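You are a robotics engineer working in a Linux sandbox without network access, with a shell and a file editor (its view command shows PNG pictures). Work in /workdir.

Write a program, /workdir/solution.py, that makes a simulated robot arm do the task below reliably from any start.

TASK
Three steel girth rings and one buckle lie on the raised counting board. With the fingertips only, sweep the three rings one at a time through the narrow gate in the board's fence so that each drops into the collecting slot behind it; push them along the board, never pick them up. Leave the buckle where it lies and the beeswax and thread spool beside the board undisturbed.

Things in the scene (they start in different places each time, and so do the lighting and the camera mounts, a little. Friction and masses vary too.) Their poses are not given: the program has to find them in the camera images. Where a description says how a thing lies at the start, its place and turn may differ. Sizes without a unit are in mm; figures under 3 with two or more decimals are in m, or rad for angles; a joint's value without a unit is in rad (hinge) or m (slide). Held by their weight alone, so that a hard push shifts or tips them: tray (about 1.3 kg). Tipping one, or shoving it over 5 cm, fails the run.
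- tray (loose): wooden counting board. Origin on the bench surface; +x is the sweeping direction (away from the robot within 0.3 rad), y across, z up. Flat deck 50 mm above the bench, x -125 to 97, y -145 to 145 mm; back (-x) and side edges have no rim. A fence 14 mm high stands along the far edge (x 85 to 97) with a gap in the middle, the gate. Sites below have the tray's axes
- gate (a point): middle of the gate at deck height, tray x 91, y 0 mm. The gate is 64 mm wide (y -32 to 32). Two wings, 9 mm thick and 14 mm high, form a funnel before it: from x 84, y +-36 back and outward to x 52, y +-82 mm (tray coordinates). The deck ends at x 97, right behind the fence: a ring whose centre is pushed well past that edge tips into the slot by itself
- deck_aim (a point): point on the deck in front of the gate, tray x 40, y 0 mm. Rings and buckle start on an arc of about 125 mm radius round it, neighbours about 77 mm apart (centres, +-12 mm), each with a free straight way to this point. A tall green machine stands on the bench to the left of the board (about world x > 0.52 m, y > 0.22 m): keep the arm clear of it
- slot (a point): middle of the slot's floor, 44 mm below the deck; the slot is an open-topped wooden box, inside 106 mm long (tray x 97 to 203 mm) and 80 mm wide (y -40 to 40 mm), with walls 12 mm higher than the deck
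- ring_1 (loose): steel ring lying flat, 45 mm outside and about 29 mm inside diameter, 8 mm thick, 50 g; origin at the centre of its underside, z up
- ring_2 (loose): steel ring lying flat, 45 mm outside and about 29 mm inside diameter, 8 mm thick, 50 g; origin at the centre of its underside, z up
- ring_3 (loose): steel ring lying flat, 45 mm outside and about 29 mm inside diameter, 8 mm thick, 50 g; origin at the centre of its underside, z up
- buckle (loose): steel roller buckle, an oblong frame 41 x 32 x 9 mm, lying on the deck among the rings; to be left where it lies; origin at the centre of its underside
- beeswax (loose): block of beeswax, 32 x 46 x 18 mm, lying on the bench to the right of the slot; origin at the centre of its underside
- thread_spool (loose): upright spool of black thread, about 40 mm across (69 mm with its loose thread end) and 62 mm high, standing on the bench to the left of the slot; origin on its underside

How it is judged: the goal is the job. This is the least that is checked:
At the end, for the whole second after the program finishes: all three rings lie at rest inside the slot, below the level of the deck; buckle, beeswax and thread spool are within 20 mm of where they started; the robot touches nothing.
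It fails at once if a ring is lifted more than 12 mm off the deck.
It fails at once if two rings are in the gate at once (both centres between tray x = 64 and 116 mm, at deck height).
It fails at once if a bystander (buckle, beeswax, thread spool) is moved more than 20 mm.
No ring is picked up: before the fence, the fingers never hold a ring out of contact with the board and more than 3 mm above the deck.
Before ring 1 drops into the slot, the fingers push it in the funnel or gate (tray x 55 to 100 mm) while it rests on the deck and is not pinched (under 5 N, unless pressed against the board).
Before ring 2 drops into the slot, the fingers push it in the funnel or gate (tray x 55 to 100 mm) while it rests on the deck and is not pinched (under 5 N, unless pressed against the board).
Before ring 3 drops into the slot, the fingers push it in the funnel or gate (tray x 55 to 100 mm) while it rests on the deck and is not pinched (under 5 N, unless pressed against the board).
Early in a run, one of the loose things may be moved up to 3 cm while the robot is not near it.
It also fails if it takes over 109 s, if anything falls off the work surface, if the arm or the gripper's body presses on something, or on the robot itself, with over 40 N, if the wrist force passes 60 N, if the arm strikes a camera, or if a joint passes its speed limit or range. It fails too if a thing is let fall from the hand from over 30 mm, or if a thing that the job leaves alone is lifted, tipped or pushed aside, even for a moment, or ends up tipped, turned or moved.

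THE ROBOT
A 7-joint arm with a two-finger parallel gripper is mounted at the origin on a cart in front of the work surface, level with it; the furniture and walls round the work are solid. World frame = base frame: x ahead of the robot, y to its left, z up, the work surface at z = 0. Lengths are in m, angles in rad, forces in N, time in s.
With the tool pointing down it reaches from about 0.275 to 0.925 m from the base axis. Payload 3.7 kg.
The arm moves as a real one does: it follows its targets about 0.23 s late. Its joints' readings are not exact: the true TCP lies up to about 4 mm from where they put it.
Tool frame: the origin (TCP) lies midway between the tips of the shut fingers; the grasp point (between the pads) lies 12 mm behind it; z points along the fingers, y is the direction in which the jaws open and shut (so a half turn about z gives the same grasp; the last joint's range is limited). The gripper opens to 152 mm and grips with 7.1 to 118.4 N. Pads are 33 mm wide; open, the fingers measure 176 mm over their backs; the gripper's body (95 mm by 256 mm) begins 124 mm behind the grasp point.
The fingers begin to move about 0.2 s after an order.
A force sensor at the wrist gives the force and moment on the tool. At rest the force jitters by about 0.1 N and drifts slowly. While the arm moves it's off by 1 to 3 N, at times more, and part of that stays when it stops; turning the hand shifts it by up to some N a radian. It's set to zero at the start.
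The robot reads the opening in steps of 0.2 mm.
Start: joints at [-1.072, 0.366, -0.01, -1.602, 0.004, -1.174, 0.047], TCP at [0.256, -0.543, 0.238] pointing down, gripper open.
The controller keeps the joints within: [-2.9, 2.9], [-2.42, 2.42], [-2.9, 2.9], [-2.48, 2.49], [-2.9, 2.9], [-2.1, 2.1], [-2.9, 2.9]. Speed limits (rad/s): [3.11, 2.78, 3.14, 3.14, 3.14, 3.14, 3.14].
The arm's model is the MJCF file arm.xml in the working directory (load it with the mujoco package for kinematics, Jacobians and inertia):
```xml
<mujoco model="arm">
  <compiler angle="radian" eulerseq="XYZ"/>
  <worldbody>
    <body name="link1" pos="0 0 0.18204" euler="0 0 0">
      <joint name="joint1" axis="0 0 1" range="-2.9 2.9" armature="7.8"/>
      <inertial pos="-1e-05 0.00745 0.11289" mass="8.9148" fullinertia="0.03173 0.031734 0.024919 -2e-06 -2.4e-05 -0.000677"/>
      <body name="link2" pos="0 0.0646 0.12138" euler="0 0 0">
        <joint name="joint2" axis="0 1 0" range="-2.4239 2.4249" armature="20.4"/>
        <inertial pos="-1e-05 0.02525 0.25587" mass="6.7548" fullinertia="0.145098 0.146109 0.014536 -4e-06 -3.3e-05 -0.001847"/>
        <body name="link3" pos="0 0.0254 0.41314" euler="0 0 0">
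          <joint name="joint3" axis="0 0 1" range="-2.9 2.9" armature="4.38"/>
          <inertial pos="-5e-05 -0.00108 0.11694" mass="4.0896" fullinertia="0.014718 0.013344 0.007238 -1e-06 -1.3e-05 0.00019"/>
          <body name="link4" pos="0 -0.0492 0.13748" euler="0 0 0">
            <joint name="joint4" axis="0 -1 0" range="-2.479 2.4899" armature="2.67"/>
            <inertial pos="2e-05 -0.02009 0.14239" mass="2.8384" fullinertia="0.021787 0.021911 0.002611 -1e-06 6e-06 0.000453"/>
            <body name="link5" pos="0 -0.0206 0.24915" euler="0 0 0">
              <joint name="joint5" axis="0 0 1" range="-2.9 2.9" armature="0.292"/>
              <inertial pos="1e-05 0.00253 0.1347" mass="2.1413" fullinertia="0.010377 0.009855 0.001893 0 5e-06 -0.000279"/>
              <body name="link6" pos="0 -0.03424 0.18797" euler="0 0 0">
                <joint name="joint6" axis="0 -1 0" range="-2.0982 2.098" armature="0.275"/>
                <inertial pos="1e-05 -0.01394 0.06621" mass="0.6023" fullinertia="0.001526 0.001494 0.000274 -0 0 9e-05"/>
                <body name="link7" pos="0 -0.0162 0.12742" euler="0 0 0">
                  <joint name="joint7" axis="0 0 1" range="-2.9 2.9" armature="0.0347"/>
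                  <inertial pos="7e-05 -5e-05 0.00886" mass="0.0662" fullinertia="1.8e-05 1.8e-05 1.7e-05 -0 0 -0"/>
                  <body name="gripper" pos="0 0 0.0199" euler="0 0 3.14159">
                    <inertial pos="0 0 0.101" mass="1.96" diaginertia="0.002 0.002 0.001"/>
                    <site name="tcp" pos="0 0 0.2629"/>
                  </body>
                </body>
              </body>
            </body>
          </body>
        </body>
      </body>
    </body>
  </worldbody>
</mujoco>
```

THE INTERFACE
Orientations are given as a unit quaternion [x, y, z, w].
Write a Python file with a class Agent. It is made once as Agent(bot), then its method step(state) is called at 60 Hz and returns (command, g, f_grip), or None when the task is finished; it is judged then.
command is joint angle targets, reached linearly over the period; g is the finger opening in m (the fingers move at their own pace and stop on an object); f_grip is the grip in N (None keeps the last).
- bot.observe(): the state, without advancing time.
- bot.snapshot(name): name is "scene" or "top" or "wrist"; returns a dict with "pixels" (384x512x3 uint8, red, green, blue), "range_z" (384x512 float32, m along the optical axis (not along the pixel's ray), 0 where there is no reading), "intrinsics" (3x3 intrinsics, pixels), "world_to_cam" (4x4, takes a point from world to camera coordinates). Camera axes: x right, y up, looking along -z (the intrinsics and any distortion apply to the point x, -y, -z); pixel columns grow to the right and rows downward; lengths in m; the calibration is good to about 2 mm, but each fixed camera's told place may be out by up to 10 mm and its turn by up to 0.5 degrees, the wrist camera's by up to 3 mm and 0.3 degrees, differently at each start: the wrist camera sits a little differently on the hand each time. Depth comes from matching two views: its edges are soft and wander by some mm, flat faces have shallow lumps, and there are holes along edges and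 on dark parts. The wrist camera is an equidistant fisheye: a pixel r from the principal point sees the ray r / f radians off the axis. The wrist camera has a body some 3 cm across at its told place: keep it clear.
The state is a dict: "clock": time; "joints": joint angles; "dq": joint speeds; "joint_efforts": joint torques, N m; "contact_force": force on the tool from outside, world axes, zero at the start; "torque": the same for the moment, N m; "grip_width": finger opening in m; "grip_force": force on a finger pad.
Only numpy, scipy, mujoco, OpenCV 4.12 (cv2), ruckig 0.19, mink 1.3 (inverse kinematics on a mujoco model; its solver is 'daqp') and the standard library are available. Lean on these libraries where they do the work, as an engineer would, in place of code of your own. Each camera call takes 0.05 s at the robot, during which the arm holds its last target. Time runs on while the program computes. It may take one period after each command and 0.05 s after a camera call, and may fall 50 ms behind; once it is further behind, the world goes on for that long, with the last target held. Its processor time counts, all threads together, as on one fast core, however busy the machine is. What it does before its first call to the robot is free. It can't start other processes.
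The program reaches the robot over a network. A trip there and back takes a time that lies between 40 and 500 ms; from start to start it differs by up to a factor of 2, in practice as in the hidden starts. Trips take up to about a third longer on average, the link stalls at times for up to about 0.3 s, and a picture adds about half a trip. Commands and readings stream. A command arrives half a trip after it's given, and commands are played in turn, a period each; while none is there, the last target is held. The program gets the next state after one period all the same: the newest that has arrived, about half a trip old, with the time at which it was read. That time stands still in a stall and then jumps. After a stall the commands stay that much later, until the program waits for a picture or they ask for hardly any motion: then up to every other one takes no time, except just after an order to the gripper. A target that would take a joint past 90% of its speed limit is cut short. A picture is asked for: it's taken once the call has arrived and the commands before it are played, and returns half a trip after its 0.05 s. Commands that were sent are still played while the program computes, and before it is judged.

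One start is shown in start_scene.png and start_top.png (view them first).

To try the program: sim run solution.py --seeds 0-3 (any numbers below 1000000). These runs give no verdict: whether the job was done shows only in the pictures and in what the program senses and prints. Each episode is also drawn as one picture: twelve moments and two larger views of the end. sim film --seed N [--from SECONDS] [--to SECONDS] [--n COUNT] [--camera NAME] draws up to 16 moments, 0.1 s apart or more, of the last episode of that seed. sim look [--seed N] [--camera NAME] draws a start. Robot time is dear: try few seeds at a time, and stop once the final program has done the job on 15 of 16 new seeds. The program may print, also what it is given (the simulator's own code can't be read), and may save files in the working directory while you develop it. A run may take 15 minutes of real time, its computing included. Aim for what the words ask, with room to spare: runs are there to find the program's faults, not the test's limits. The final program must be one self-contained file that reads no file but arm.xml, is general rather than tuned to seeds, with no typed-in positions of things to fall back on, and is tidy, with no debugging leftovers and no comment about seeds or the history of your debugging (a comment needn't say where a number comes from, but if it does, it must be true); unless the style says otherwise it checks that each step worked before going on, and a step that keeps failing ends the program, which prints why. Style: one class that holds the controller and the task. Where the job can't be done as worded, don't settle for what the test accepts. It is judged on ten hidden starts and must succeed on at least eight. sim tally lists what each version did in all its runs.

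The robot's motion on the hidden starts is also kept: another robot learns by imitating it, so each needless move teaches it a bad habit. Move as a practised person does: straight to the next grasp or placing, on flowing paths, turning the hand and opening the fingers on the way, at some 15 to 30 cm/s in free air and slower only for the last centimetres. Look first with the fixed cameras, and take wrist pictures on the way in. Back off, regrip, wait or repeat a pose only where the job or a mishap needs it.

View /workdir/start_scene.png

View /workdir/start_top.png

```bash
cd /workdir; ls -la; sim --help; nproc; python -V
```

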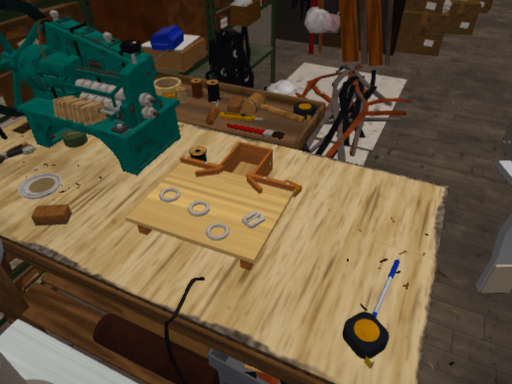

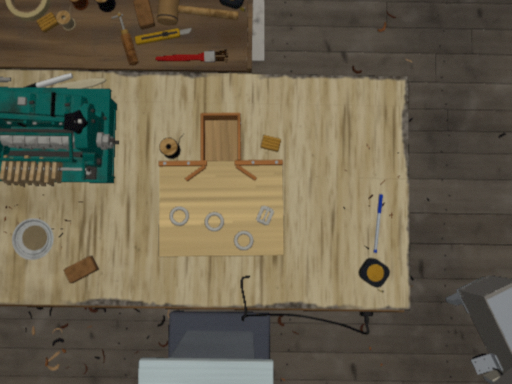

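```text
total 568
drwxr-xr-x  3 agent agent   4096 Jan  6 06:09 .
drwxr-xr-x 23 root  root    4096 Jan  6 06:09 ..
-rw-r--r--  1 agent agent   2421 Jan  1  1970 arm.xml
drwxr-xr-x  2 agent agent   4096 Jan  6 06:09 pics
-rw-r--r--  1 agent agent 293234 Jan  1  1970 start_scene.png
-rw-r--r--  1 agent agent 267091 Jan  1  1970 start_top.png
usage: sim [-h] {run,look,film,tally} ...

positional arguments:
  {run,look,film,tally}

options:
  -h, --help            show this help message and exit
4
Python 3.13.15
```

```bash
cd /workdir; sim run --help; sim look --help; sim film --help; mkdir -p data
cat > cap.py <<'E'
import numpy as np, pickle, time, os
class Agent:
    def __init__(s,bot):
        s.bot=bot
        st=bot.observe(); print(st)
        d={}
        for n in ['top','scene','wrist']:
            d[n]=bot.snapshot(n); print(n,bot.observe()['clock'],d[n]['intrinsics'],d[n]['world_to_cam'],d[n].keys())
        d['top2']=bot.snapshot('top')
        d['st']=st
        k=len(os.listdir('data'))
        pickle.dump(d,open(f'data/c{k}_{os.getpid()}.pkl','wb'))
    def step(s,st): return None
E
sim run cap.py --seeds 0-3; ls data pics
```

```text
usage: sim run [-h] [--seeds SEEDS] [--film] program

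positional arguments:
  program

options:
  -h, --help     show this help message and exit
  --seeds SEEDS
  --film
usage: sim look [-h] [--seed SEED] [--camera CAMERA]

options:
  -h, --help       show this help message and exit
  --seed SEED
  --camera CAMERA
usage: sim film [-h] [--seed SEED] [--from START] [--to STOP] [--n N]
                [--camera CAMERA]

options:
  -h, --help       show this help message and exit
  --seed SEED
  --from START
  --to STOP
  --n N
  --camera CAMERA
seed 0: ran (2.64 s)
  peaks (forces smoothed over 0.04 s; joint_speed as a share of its limit): {'wrist_N': 0.03, 'joint_speed': 0.0}
  printed:
    {'clock': 0.0, 'joints': array([-1.07220796,  0.36685202, -0.00999074, -1.60257188,  0.00402982,
           -1.1737164 ,  0.04681569]), 'dq': array([-2.54610414e-03, -9.69841256e-04, -1.92135766e-03, -2.76696772e-05,
            1.43634810e-03,  3.51702560e-03,  3.21502210e-04]), 'joint_efforts': array([-2.51594223e-02, -4.96176401e+01, -2.37233031e+00,  2.86552675e+01,
           -1.13908276e+00, -2.76695836e-02,  1.98536392e-02]), 'contact_force': array([0., 0., 0.]), 'torque': array([-0.00447118, -0.00289213, -0.00672537]), 'grip_force': 0.0, 'grip_width': 0.15248099999999998}
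    top 0.2417 [[577.76803017   0.         250.80980351]
     [  0.         577.76803017 179.95479741]
     [  0.           0.           1.        ]] [[-1.75809100e-04 -9.99998962e-01  1.43025563e-03 -7.08473403e-02]
     [ 9.95301082e-01 -3.64935369e-05  9.68284864e-02 -5.85520213e-01]
     [-9.68283337e-02  1.44055830e-03  9.95300055e-01 -1.32099491e+00]
     [ 0.00000000e+00  0.00000000e+00  0.00000000e+00  1.00000000e+00]] dict_keys(['pixels', 'range_z', 'intrinsics', 'world_to_cam'])
    scene 0.575 [[387.1964017    0.         254.24329507]
     [  0.         387.1964017  196.11806435]
     [  0.           0.           1.        ]] [[ 0.4355515  -0.89968445 -0.02937307 -0.33313068]
     [ 0.57443961  0.25267636  0.77857163 -0.33876054]
     [-0.69304691 -0.35598109  0.62686796 -0.52336873]
     [ 0.          0.          0.          1.        ]] dict_keys(['pixels', 'range_z', 'intrinsics', 'world_to_cam'])
    wrist 0.9 [[311.29230224   0.         261.55615808]
     [  0.         311.29230224 194.06876356]
     [  0.           0.           1.        ]] [[-9.04215154e-01 -4.27077204e-01 -1.31885187e-04  2.03481155e-02]
     [ 4.17782738e-01 -8.84472592e-01 -2.07763852e-01 -5.60053810e-01]
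     [ 8.86145559e-02 -1.87918322e-01  9.78179004e-01 -6.10878053e-01]
     [ 0.00000000e+00  0.00000000e+00  0.00000000e+00  1.00000000e+00]] dict_keys(['pixels', 'range_z', 'intrinsics', 'world_to_cam'])
seed 1: ran (2.64 s)
  peaks (forces smoothed over 0.04 s; joint_speed as a share of its limit): {'wrist_N': 0.03, 'joint_speed': 0.0}
  printed:
    {'clock': 0.0, 'joints': array([-1.07219789,  0.36686125, -0.01000478, -1.6025819 ,  0.00403266,
           -1.17368975,  0.04679579]), 'dq': array([-2.19173880e-03, -6.98801718e-05,  2.70202645e-03,  2.06873829e-03,
            1.74053769e-03,  1.67759284e-03,  1.01576850e-03]), 'joint_efforts': array([-2.22802322e-02, -4.95962162e+01, -2.36203105e+00,  2.86807703e+01,
           -1.11999861e+00, -1.94413017e-02,  1.95181984e-02]), 'contact_force': array([0., 0., 0.]), 'torque': array([ 0.00663666, -0.01518437,  0.00449245]), 'grip_force': 0.0, 'grip_width': 0.15248099999999998}
    top 0.2417 [[577.76803017   0.         250.80980351]
     [  0.         577.76803017 179.95479741]
     [  0.           0.           1.        ]] [[-0.01912504 -0.99981388  0.00253622 -0.07299091]
     [ 0.9971737  -0.01889008  0.07271707 -0.54906158]
     [-0.07265562  0.00391977  0.99734939 -1.32732991]
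     [ 0.          0.          0.          1.        ]] dict_keys(['pixels', 'range_z', 'intrinsics', 'world_to_cam'])
    scene 0.5667 [[387.1964017    0.         254.24329507]
     [  0.         387.1964017  196.11806435]
     [  0.           0.           1.        ]] [[ 0.45225191 -0.89187467 -0.00527102 -0.33431054]
     [ 0.55244829  0.27548607  0.78670726 -0.34923107]
     [-0.70019219 -0.35870183  0.61730373 -0.49879044]
     [ 0.          0.          0.          1.        ]] dict_keys(['pixels', 'range_z', 'intrinsics', 'world_to_cam'])
    wrist 0.9167 [[311.29230224   0.         261.55615808]
     [  0.         311.29230224 194.06876356]
     [  0.           0.           1.        ]] [[-9.04215178e-01 -4.27077154e-01 -1.31617742e-04  2.03461139e-02]
     [ 4.17782669e-01 -8.84472704e-01 -2.07763515e-01 -5.60054001e-01]
     [ 8.86146384e-02 -1.87917911e-01  9.78179076e-01 -6.10877436e-01]
     [ 0.00000000e+00  0.00000000e+00  0.00000000e+00  1.00000000e+00]] dict_keys(['pixels', 'range_z', 'intrinsics', 'world_to_cam'])
seed 2: ran (2.23 s)
  peaks (forces smoothed over 0.04 s; joint_speed as a share of its limit): {'wrist_N': 0.03, 'joint_speed': 0.0}
  printed:
    {'clock': 0.0, 'joints': array([-1.07218433,  0.3668616 , -0.00999831, -1.60257282,  0.00402171,
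           -1.17368167,  0.0468025 ]), 'dq': array([ 0.00138784,  0.00089699,  0.00153784, -0.00179434,  0.00144139,
            0.00044111,  0.00026668]), 'joint_efforts': array([-2.55459178e-02, -4.96158809e+01, -2.39405078e+00,  2.86550338e+01,
           -1.13321345e+00, -2.62155734e-02, -3.31970526e-03]), 'contact_force': array([0., 0., 0.]), 'torque': array([ 0.00167142,  0.0087199 , -0.00474919]), 'grip_force': 0.0, 'grip_width': 0.15248099999999998}
    top 0.175 [[577.76803017   0.         250.80980351]
     [  0.         577.76803017 179.95479741]
     [  0.           0.           1.        ]] [[-0.02996763 -0.99952825 -0.00672469 -0.06497695]
     [ 0.99495621 -0.03047353  0.0955694  -0.57344218]
     [-0.09572924 -0.00382678  0.99540005 -1.34910012]
     [ 0.          0.          0.          1.        ]] dict_keys(['pixels', 'range_z', 'intrinsics', 'world_to_cam'])
    scene 0.4083 [[387.1964017    0.         254.24329507]
     [  0.         387.1964017  196.11806435]
     [  0.           0.           1.        ]] [[ 0.45103766 -0.89250368 -0.0014835  -0.34083397]
     [ 0.56085336  0.28214034  0.77835746 -0.32824094]
     [-0.69426834 -0.35190055  0.62781961 -0.52832134]
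     [ 0.          0.          0.          1.        ]] dict_keys(['pixels', 'range_z', 'intrinsics', 'world_to_cam'])
    wrist 0.6417 [[311.29230224   0.         261.55615808]
     [  0.         311.29230224 194.06876356]
     [  0.           0.           1.        ]] [[-9.04214989e-01 -4.27077552e-01 -1.31549991e-04  2.03462532e-02]
     [ 4.17783020e-01 -8.84472471e-01 -2.07763798e-01 -5.60056003e-01]
     [ 8.86149019e-02 -1.87918100e-01  9.78179016e-01 -6.10876120e-01]
     [ 0.00000000e+00  0.00000000e+00  0.00000000e+00  1.00000000e+00]] dict_keys(['pixels', 'range_z', 'intrinsics', 'world_to_cam'])
seed 3: ran (2.68 s)
  peaks (forces smoothed over 0.04 s; joint_speed as a share of its limit): {'wrist_N': 0.03, 'joint_speed': 0.0}
  printed:
    {'clock': 0.0, 'joints': array([-1.0721941 ,  0.36685979, -0.01000837, -1.60257396,  0.00404622,
           -1.17369506,  0.04680567]), 'dq': array([ 1.22899119e-04,  1.37526304e-03, -3.92636255e-04, -1.23011826e-03,
            2.67339262e-04, -1.63631546e-03, -4.93351674e-05]), 'joint_efforts': array([-3.79506622e-03, -4.96067321e+01, -2.38286559e+00,  2.86354684e+01,
           -1.13377043e+00, -1.37805992e-02,  2.39894597e-02]), 'contact_force': array([0., 0., 0.]), 'torque': array([-0.00441698, -0.00614041, -0.00938975]), 'grip_force': 0.0, 'grip_width': 0.15248099999999998}
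    top 0.25 [[577.76803017   0.         250.80980351]
     [  0.         577.76803017 179.95479741]
     [  0.           0.           1.        ]] [[-1.23308204e-02 -9.99923063e-01 -1.34862795e-03 -8.02766274e-02]
     [ 9.96704097e-01 -1.23992525e-02  8.01698311e-02 -5.65373249e-01]
     [-8.01803851e-02 -3.55623214e-04  9.96780306e-01 -1.35046444e+00]
     [ 0.00000000e+00  0.00000000e+00  0.00000000e+00  1.00000000e+00]] dict_keys(['pixels', 'range_z', 'intrinsics', 'world_to_cam'])
    scene 0.5833 [[387.1964017    0.         254.24329507]
     [  0.         387.1964017  196.11806435]
     [  0.           0.           1.        ]] [[ 0.49015175 -0.87133213  0.02305586 -0.34014601]
     [ 0.53295151  0.3205229   0.7830886  -0.32995062]
     [-0.68972019 -0.37154459  0.62148264 -0.52294992]
     [ 0.          0.          0.          1.        ]] dict_keys(['pixels', 'range_z', 'intrinsics', 'world_to_cam'])
    wrist 0.9417 [[311.29230224   0.         261.55615808]
     [  0.         311.29230224 194.06876356]
     [  0.           0.           1.        ]] [[-9.04215117e-01 -4.27077283e-01 -1.31859690e-04  2.03478706e-02]
     [ 4.17782843e-01 -8.84472629e-01 -2.07763482e-01 -5.60054254e-01]
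     [ 8.86144372e-02 -1.87917970e-01  9.78179083e-01 -6.10877675e-01]
     [ 0.00000000e+00  0.00000000e+00  0.00000000e+00  1.00000000e+00]] dict_keys(['pixels', 'range_z', 'intrinsics', 'world_to_cam'])
4 run
data:
c0_904.pkl
c1_903.pkl
c2_905.pkl
c3_902.pkl

pics:
```

```bash
cd /workdir; cat > v.py <<'E'
import pickle,glob,numpy as np,cv2
def cloud(s):
    K=s['intrinsics'];z=s['range_z'];v,u=np.mgrid[:384,:512]
    p=np.stack([(u-K[0,2])/K[0,0]*z,-(v-K[1,2])/K[1,1]*z,-z],-1)
    T=np.linalg.inv(s['world_to_cam']);return p@T[:3,:3].T+T[:3,3]
rows=[]
for f in sorted(glob.glob('data/c*')):
    d=pickle.load(open(f,'rb'));s=d['top'];P=cloud(s)
    sl=np.s_[90:290,120:330]
    h=cv2.applyColorMap(np.clip((P[...,2]+.02)/.1*255,0,255).astype('u1'),cv2.COLORMAP_TURBO);h[s['range_z']==0]=0
    rows.append(np.vstack([cv2.resize(x[sl],None,fx=2.3,fy=2.3,interpolation=cv2.INTER_CUBIC) for x in (s['pixels'][...,::-1],h)]))
cv2.imwrite('pics/a.png',np.hstack(rows))
cv2.imwrite('pics/b.png',cv2.resize(d['wrist']['pixels'][...,::-1],None,fx=2,fy=2))
import mujoco
m=mujoco.MjModel.from_xml_path('arm.xml');D=mujoco.MjData(m);D.qpos[:]=d['st']['joints'];mujoco.mj_kinematics(m,D)
T=np.eye(4);T[:3,:3]=D.site_xmat[0].reshape(3,3);T[:3,3]=D.site_xpos[0];np.set_printoptions(precision=4,suppress=True)
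print(T);print(np.linalg.inv(T)@np.linalg.inv(d['wrist']['world_to_cam']))
E
python v.py; sim look --seed 5; ls pics
```

View /workdir/pics/a.png

View /workdir/pics/b.png

```text
[[ 0.4268 -0.9044 -0.0006  0.2559]
 [-0.9044 -0.4268  0.0014 -0.5422]
 [-0.0015 -0.0001 -1.      0.2378]
 [ 0.      0.      0.      1.    ]]
[[ 0.0004  0.9785  0.2063  0.0749]
 [ 1.     -0.0004 -0.     -0.0205]
 [ 0.0001  0.2063 -0.9785 -0.2435]
 [ 0.      0.      0.      1.    ]]
picture: /workdir/pics/look_1.png
a.png
b.png
look_1.png
```

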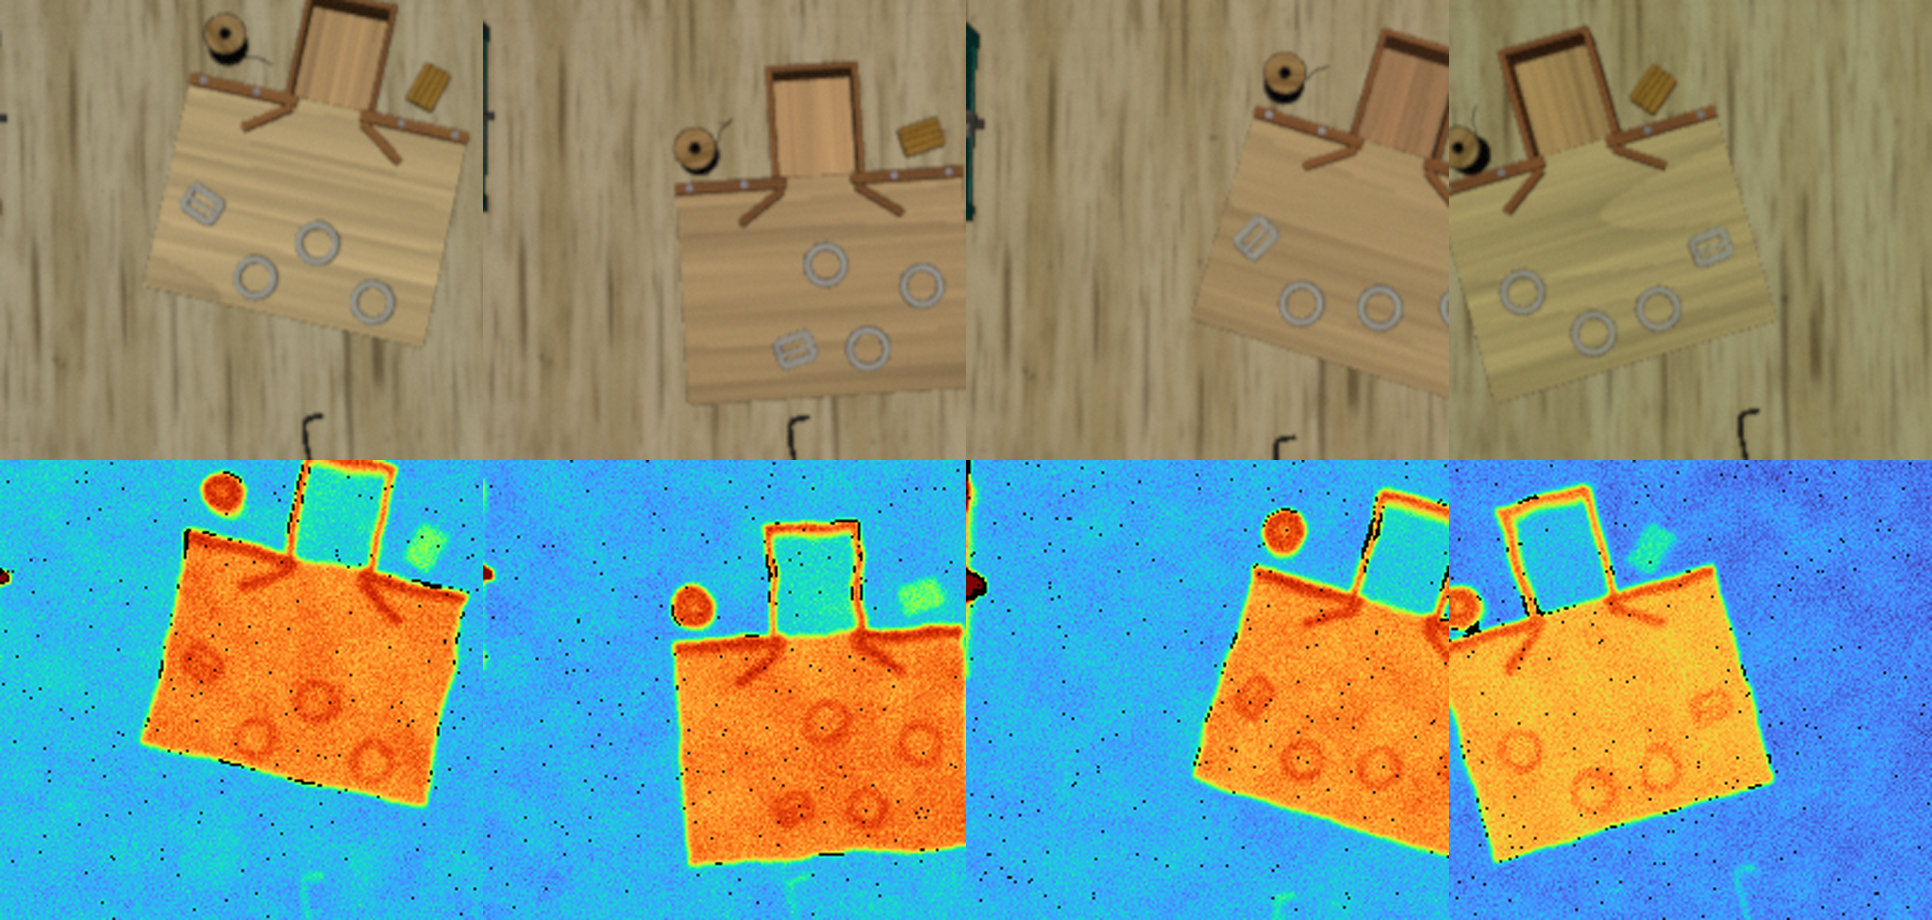

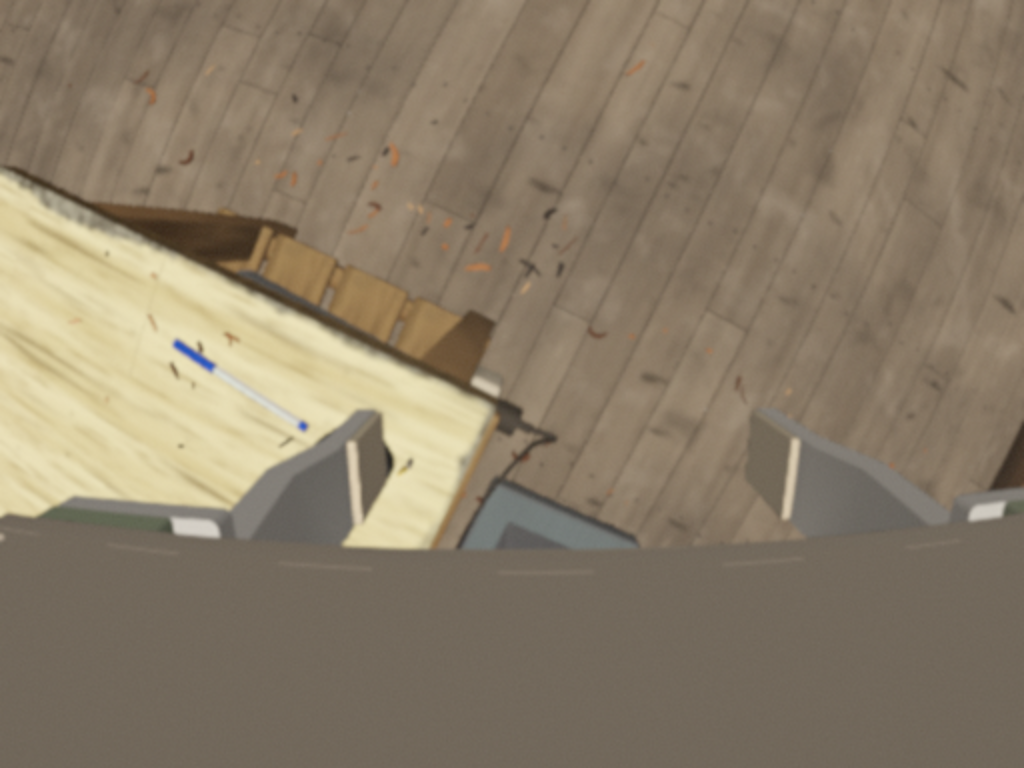

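```bash
cd /workdir; cat > v2.py <<'E'
import pickle,glob,numpy as np,cv2
exec(open('v.py').read().split('rows=')[0])
out=[]
for f in sorted(glob.glob('data/c*')):
    d=pickle.load(open(f,'rb'));s=d['top'];P=cloud(s)[s['range_z']>0]
    H=np.zeros((500,500));i=((1.0-P[:,0])/.002).astype(int);j=((.5-P[:,1])/.002).astype(int)
    k=(i>=0)&(i<500)&(j>=0)&(j<500);np.maximum.at(H,(i[k],j[k]),P[k,2]);H=cv2.dilate(H,np.ones((2,2)))
    h=cv2.applyColorMap(np.clip(H/.4*255,0,255).astype('u1'),cv2.COLORMAP_TURBO)
    cv2.rectangle(h,(0,0),(140,240),(255,255,255));out.append(h)
    for z in(.1,.15,.18,.25,.3):
        Q=P[(P[:,2]>z)&(P[:,0]>.3)&(P[:,0]<.85)&(P[:,1]>0)];print(z,len(Q),Q.min(0).round(3) if len(Q) else '')
cv2.imwrite('pics/a.png',np.hstack(out))
E
python v2.py
```

View /workdir/pics/a.png

View /workdir/pics/look_1.png

```text
0.1 10238 [0.558 0.2   0.1  ]
0.15 7727 [0.559 0.2   0.15 ]
0.18 5667 [0.561 0.201 0.18 ]
0.25 2796 [0.626 0.226 0.25 ]
0.3 269 [0.649 0.226 0.3  ]
0.1 10436 [0.548 0.192 0.1  ]
0.15 7610 [0.551 0.192 0.15 ]
0.18 5472 [0.559 0.198 0.18 ]
0.25 2732 [0.619 0.217 0.25 ]
0.3 205 [0.641 0.217 0.3  ]
0.1 11062 [0.556 0.197 0.1  ]
0.15 8219 [0.556 0.197 0.15 ]
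0.18 6008 [0.568 0.199 0.18 ]
0.25 3007 [0.627 0.223 0.25 ]
0.3 325 [0.65  0.223 0.3  ]
0.1 9721 [0.542 0.21  0.1  ]
0.15 6791 [0.544 0.21  0.15 ]
0.18 4811 [0.551 0.215 0.18 ]
0.25 2378 [0.619 0.238 0.25 ]
0.3 82 [0.636 0.238 0.3  ]
```

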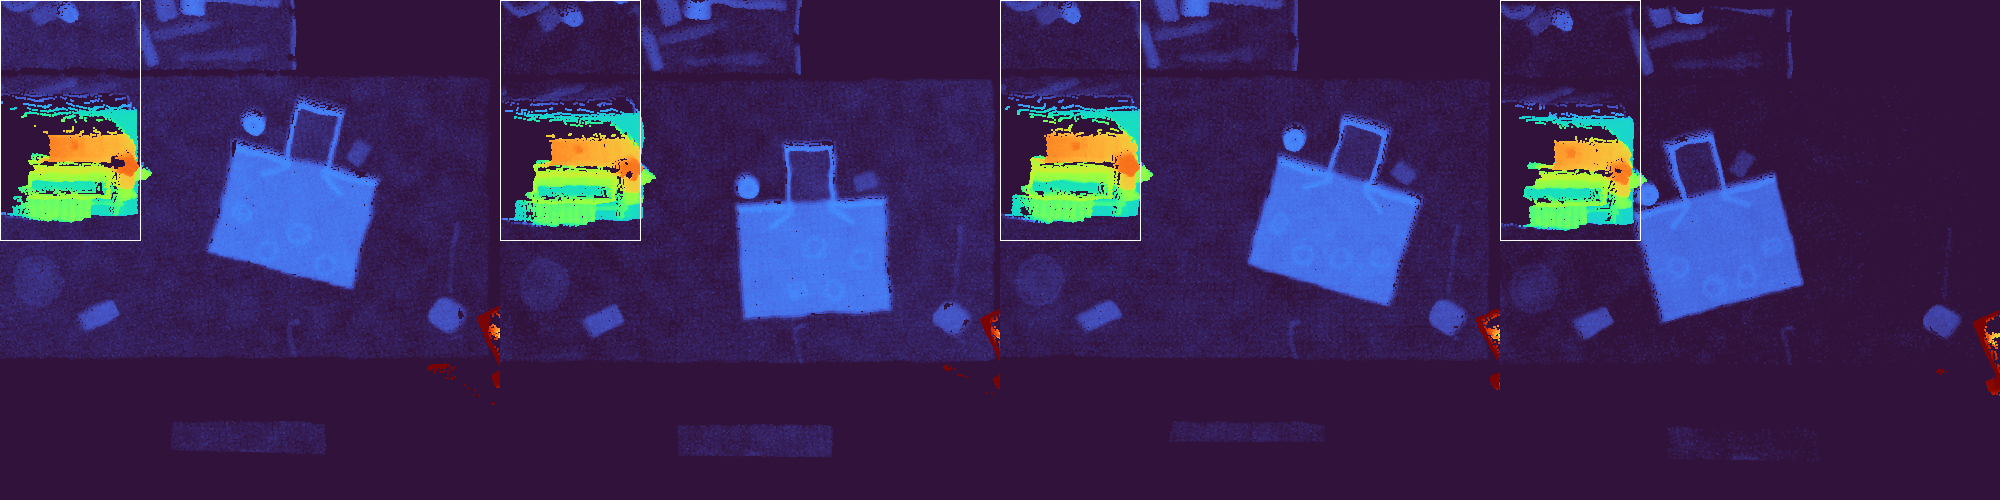

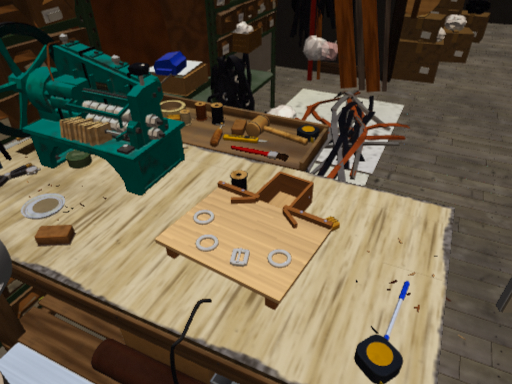

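```bash
cd /workdir; cat > per.py <<'E'
import numpy as np, cv2
from scipy.optimize import least_squares
from scipy.ndimage import map_coordinates
DECK=.05
def rot(a): return np.array([[np.cos(a),-np.sin(a)],[np.sin(a),np.cos(a)]])
def cloud(s,fish=False):
    K=s['intrinsics'];z=s['range_z'];v,u=np.mgrid[:384,:512]
    x=(u-K[0,2])/K[0,0];y=(v-K[1,2])/K[1,1]
    if fish:
        r=np.hypot(x,y)+1e-9;k=np.tan(r)/r;x=x*k;y=y*k
    p=np.stack([x*z,-y*z,-z],-1)
    T=np.linalg.inv(s['world_to_cam']);return p@T[:3,:3].T+T[:3,3]
def model():
    H=np.zeros((500,500),np.float32)
    def box(x0,x1,y0,y1,h): H[x0+250:x1+250,y0+250:y1+250]=h
    box(97,210,-47,47,.062);box(97,203,-40,40,.006);box(-125,97,-145,145,.05);box(85,97,32,145,.064);box(85,97,-145,-32,.064)
    for s in(1,-1): cv2.line(H,(250+36*s,334),(250+82*s,302),.064,8)
    return H
M=model()
def coarse(P):
    k=(P[:,2]>.03)&(P[:,2]<.08)&(P[:,0]>.25)&(P[:,0]<.85)&(abs(P[:,1])<.45)
    G=np.zeros((200,240),np.float32);G[((P[k,0]-.15)/.004).astype(int),((P[k,1]+.48)/.004).astype(int)]=1
    T=cv2.resize((M>.03).astype(np.float32),(125,125),interpolation=cv2.INTER_AREA)
    T=T*2-cv2.dilate(T,np.ones((11,11)))
    best=(-1e9,)
    for a in np.arange(-.4,.41,.05):
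        R=cv2.warpAffine(T,cv2.getRotationMatrix2D((62,62),np.degrees(a),1),(125,125))
        _,s,_,l=cv2.minMaxLoc(cv2.matchTemplate(G,R,cv2.TM_CCORR))
        best=max(best,(s,.15+(l[1]+62.5)*.004,-.48+(l[0]+62.5)*.004,a))
    return np.array(best[1:]),best[0]/(T>0).sum()
def fit(P,pose,blur):
    B=cv2.GaussianBlur(M,(0,0),blur)
    L=(P[:,:2]-pose[:2])@rot(pose[2]);k=(L[:,0]>-.145)&(L[:,0]<.23)&(abs(L[:,1])<.165)&(P[:,2]<.085)&(P[:,2]>-.03)
    Q=P[k];Q=Q[::max(1,len(Q)//8000)]
    def res(p):
        L=(Q[:,:2]-p[:2])@rot(p[2])
        return Q[:,2]-p[3]-L@p[4:6]-map_coordinates(B,(L*1000+249.5).T,order=1)
    r=least_squares(res,np.r_[pose[:3],0,0,0],loss='soft_l1',f_scale=.003,max_nfev=12,x_scale=[1,1,8,1,8,8])
    return r.x,np.median(abs(r.fun))
if __name__=='__main__':
    import pickle,glob,time
    np.set_printoptions(precision=4,suppress=True)
    for f in sorted(glob.glob('data/c*')):
        d=pickle.load(open(f,'rb'))
        for n in('top','top2','scene'):
            s=d[n];t=time.time();P=cloud(s)[s['range_z']>0];p,sc=coarse(P);t1=time.time();print(n,p,round(sc,2),fit(P,p,3),t1-t,time.time()-t1)
E
python per.py
cat > probe.py <<'E'
import numpy as np,mujoco,mink,pickle,os
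exec(open('per.py').read().split("if __name__")[0])
class Agent:
    def __init__(s,bot):
        s.bot=bot;s.m=mujoco.MjModel.from_xml_path('arm.xml');s.c=mink.Configuration(s.m);s.d=mujoco.MjData(s.m)
        s.t=mink.FrameTask('tcp','site',1,1);s.p=mink.PostureTask(s.m,[0,0,.02,0,0,0,0]);s.p.set_target(np.zeros(7))
        s.st=bot.observe();s.c.update(s.st['joints']);s.g=s.run();s.log=[];s.pics=[]
    def fk(s,q):
        s.d.qpos[:]=q;mujoco.mj_kinematics(s.m,s.d);T=np.eye(4);T[:3,:3]=s.d.site_xmat[0].reshape(3,3);T[:3,3]=s.d.site_xpos[0];return T
    def cmd(s,p):
        c,n=np.cos(p[3]),np.sin(p[3]);R=np.array([[c,n,0],[n,-c,0],[0,0,-1]])
        s.t.set_target(mink.SE3.from_rotation_and_translation(mink.SO3.from_matrix(R),p[:3]))
        s.c.integrate_inplace(mink.solve_ik(s.c,[s.t,s.p],1,'daqp',1e-6),1);s.pose=p
        s.log.append(np.r_[s.st['clock'],p,s.fk(s.st['joints'])[:3,3],s.st['contact_force'],s.st['grip_width']])
        return s.c.q.copy(),s.w,20
    def go(s,p,T,wait=0):
        a=s.pose.copy()
        for u in np.r_[np.linspace(0,1,int(T*60)),np.ones(int(wait*60))]: yield s.cmd(a+(p-a)*u**3*(10-15*u+6*u*u))
    def snap(s):
        w=s.bot.snapshot('wrist');w['st']=s.bot.observe();w['T']=s.fk(w['st']['joints']);w['cmd']=s.pose;s.pics.append(w)
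    def run(s):
        top=s.bot.snapshot('top');P=cloud(top)[top['range_z']>0];p,_=fit(P,coarse(P)[0],3);print(p)
        T=s.fk(s.st['joints']);s.pose=np.r_[T[:3,3],np.arctan2(T[1,0],T[0,0])];s.w=.026
        W=lambda x,y,z:np.r_[p[:2]+rot(p[2])@[x,y],z+DECK,p[2]]
        yield from s.go(W(-.11,0,.08),2.5);s.snap()
        yield from s.go(s.pose,.1,1);s.snap()
        yield from s.go(W(.02,0,.04),1,.7);s.snap()
        yield from s.go(W(.02,0,.012),.7,1);s.snap()
        f0=s.st['contact_force'][2]
        while s.st['contact_force'][2]-f0<6 and s.pose[2]>.04: yield s.cmd(s.pose-[0,0,.004/60,0])
        yield from s.go(s.pose,.1,.7);s.snap()
        yield from s.go(s.pose+[0,0,.006,0],1.5,.5);s.snap()
        s.w=0
        yield from s.go(s.pose+[0,0,.05,0],.6,.7);s.snap()
        pickle.dump(dict(top=top,p=p,log=np.array(s.log),pics=s.pics),open(f'data/p{p[0]:.3f}.pkl','wb'))
    def step(s,st):
        s.st=st;return next(s.g,None)
E
sim run probe.py --seeds 0-2
```

```text
top [ 0.584 -0.09  -0.25 ] 0.91 (array([ 0.5821, -0.0893, -0.2468,  0.0058,  0.0035,  0.0061]), np.float64(0.0026526521193380344)) 0.15403079986572266 0.11432003974914551
top2 [ 0.584 -0.09  -0.25 ] 0.91 (array([ 0.5817, -0.0893, -0.2449,  0.0058,  0.002 ,  0.0052]), np.float64(0.002579067514667705)) 0.17975997924804688 0.1598811149597168
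scene [ 0.564 -0.09  -0.25 ] 0.84 (array([ 0.5681, -0.0867, -0.2463, -0.003 ,  0.0086,  0.0159]), np.float64(0.0021720882351600407)) 0.18870806694030762 0.08109045028686523
top [ 0.5   -0.126  0.05 ] 0.91 (array([ 0.4993, -0.1259,  0.0462,  0.006 , -0.0052, -0.0071]), np.float64(0.0026779530427579502)) 0.1702120304107666 0.13329648971557617
top2 [ 0.5   -0.126  0.05 ] 0.91 (array([ 0.4989, -0.1258,  0.0447,  0.0062, -0.0051, -0.0071]), np.float64(0.0026144709142218725)) 0.16606783866882324 0.16294574737548828
scene [ 0.492 -0.118  0.05 ] 0.87 (array([ 0.4966, -0.1144,  0.046 , -0.0021,  0.011 , -0.0015]), np.float64(0.0016916644405228845)) 0.16854143142700195 0.08880352973937988
top [ 0.552 -0.17  -0.3  ] 0.91 (array([ 0.5511, -0.1705, -0.2999,  0.0037,  0.0005,  0.0016]), np.float64(0.0025625215216804774)) 0.14055633544921875 0.09589290618896484
top2 [ 0.552 -0.17  -0.3  ] 0.91 (array([ 0.5518, -0.1704, -0.3026,  0.0036, -0.0012,  0.0022]), np.float64(0.0025513065341362592)) 0.15305733680725098 0.09504842758178711
scene [ 0.54  -0.178 -0.3  ] 0.85 (array([ 0.5426, -0.1747, -0.3017,  0.0033, -0.0004,  0.0119]), np.float64(0.0017563686033113572)) 0.15217280387878418 0.0981132984161377
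top [0.516 0.07  0.25 ] 0.9 (array([ 0.5172,  0.0677,  0.2649, -0.0008,  0.0025,  0.0087]), np.float64(0.0026847738758290496)) 0.14980220794677734 0.08670759201049805
top2 [0.516 0.066 0.25 ] 0.9 (array([ 0.5174,  0.0675,  0.268 , -0.0006,  0.0011,  0.0086]), np.float64(0.0025950708282195967)) 0.12674164772033691 0.1022346019744873
scene [0.524 0.054 0.25 ] 0.84 (array([ 0.5274,  0.0548,  0.2629, -0.0029,  0.0212,  0.0164]), np.float64(0.0030544900467851313)) 0.15333199501037598 0.0802001953125
seed 0: ran (18.62 s, 0.13 s of it while the program computed)
  peaks (forces smoothed over 0.04 s; joint_speed as a share of its limit): {'wrist_N': 32.01, 'joint_speed': 0.22}
  printed:
    [ 5.51087976e-01 -1.70529781e-01 -2.99930423e-01  3.74502230e-03
      4.56021262e-04  1.60819361e-03]
seed 1: ran (18.55 s, 0.06 s of it while the program computed)
  peaks (forces smoothed over 0.04 s; joint_speed as a share of its limit): {'wrist_N': 35.39, 'joint_speed': 0.34}
  printed:
    [ 0.51718929  0.06765276  0.26492697 -0.00083129  0.00254817  0.00868935]
seed 2: ran (17.65 s, 0.07 s of it while the program computed)
  peaks (forces smoothed over 0.04 s; joint_speed as a share of its limit): {'wrist_N': 11.2, 'joint_speed': 0.26}
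  printed:
    [ 0.58214055 -0.08930814 -0.24683836  0.00575154  0.00353297  0.00607627]
seed 0 drawn, picture: /workdir/pics/film_7_0.png
seed 1 drawn, picture: /workdir/pics/film_7_1.png
seed 2 drawn, picture: /workdir/pics/film_7_2.png
3 run
```

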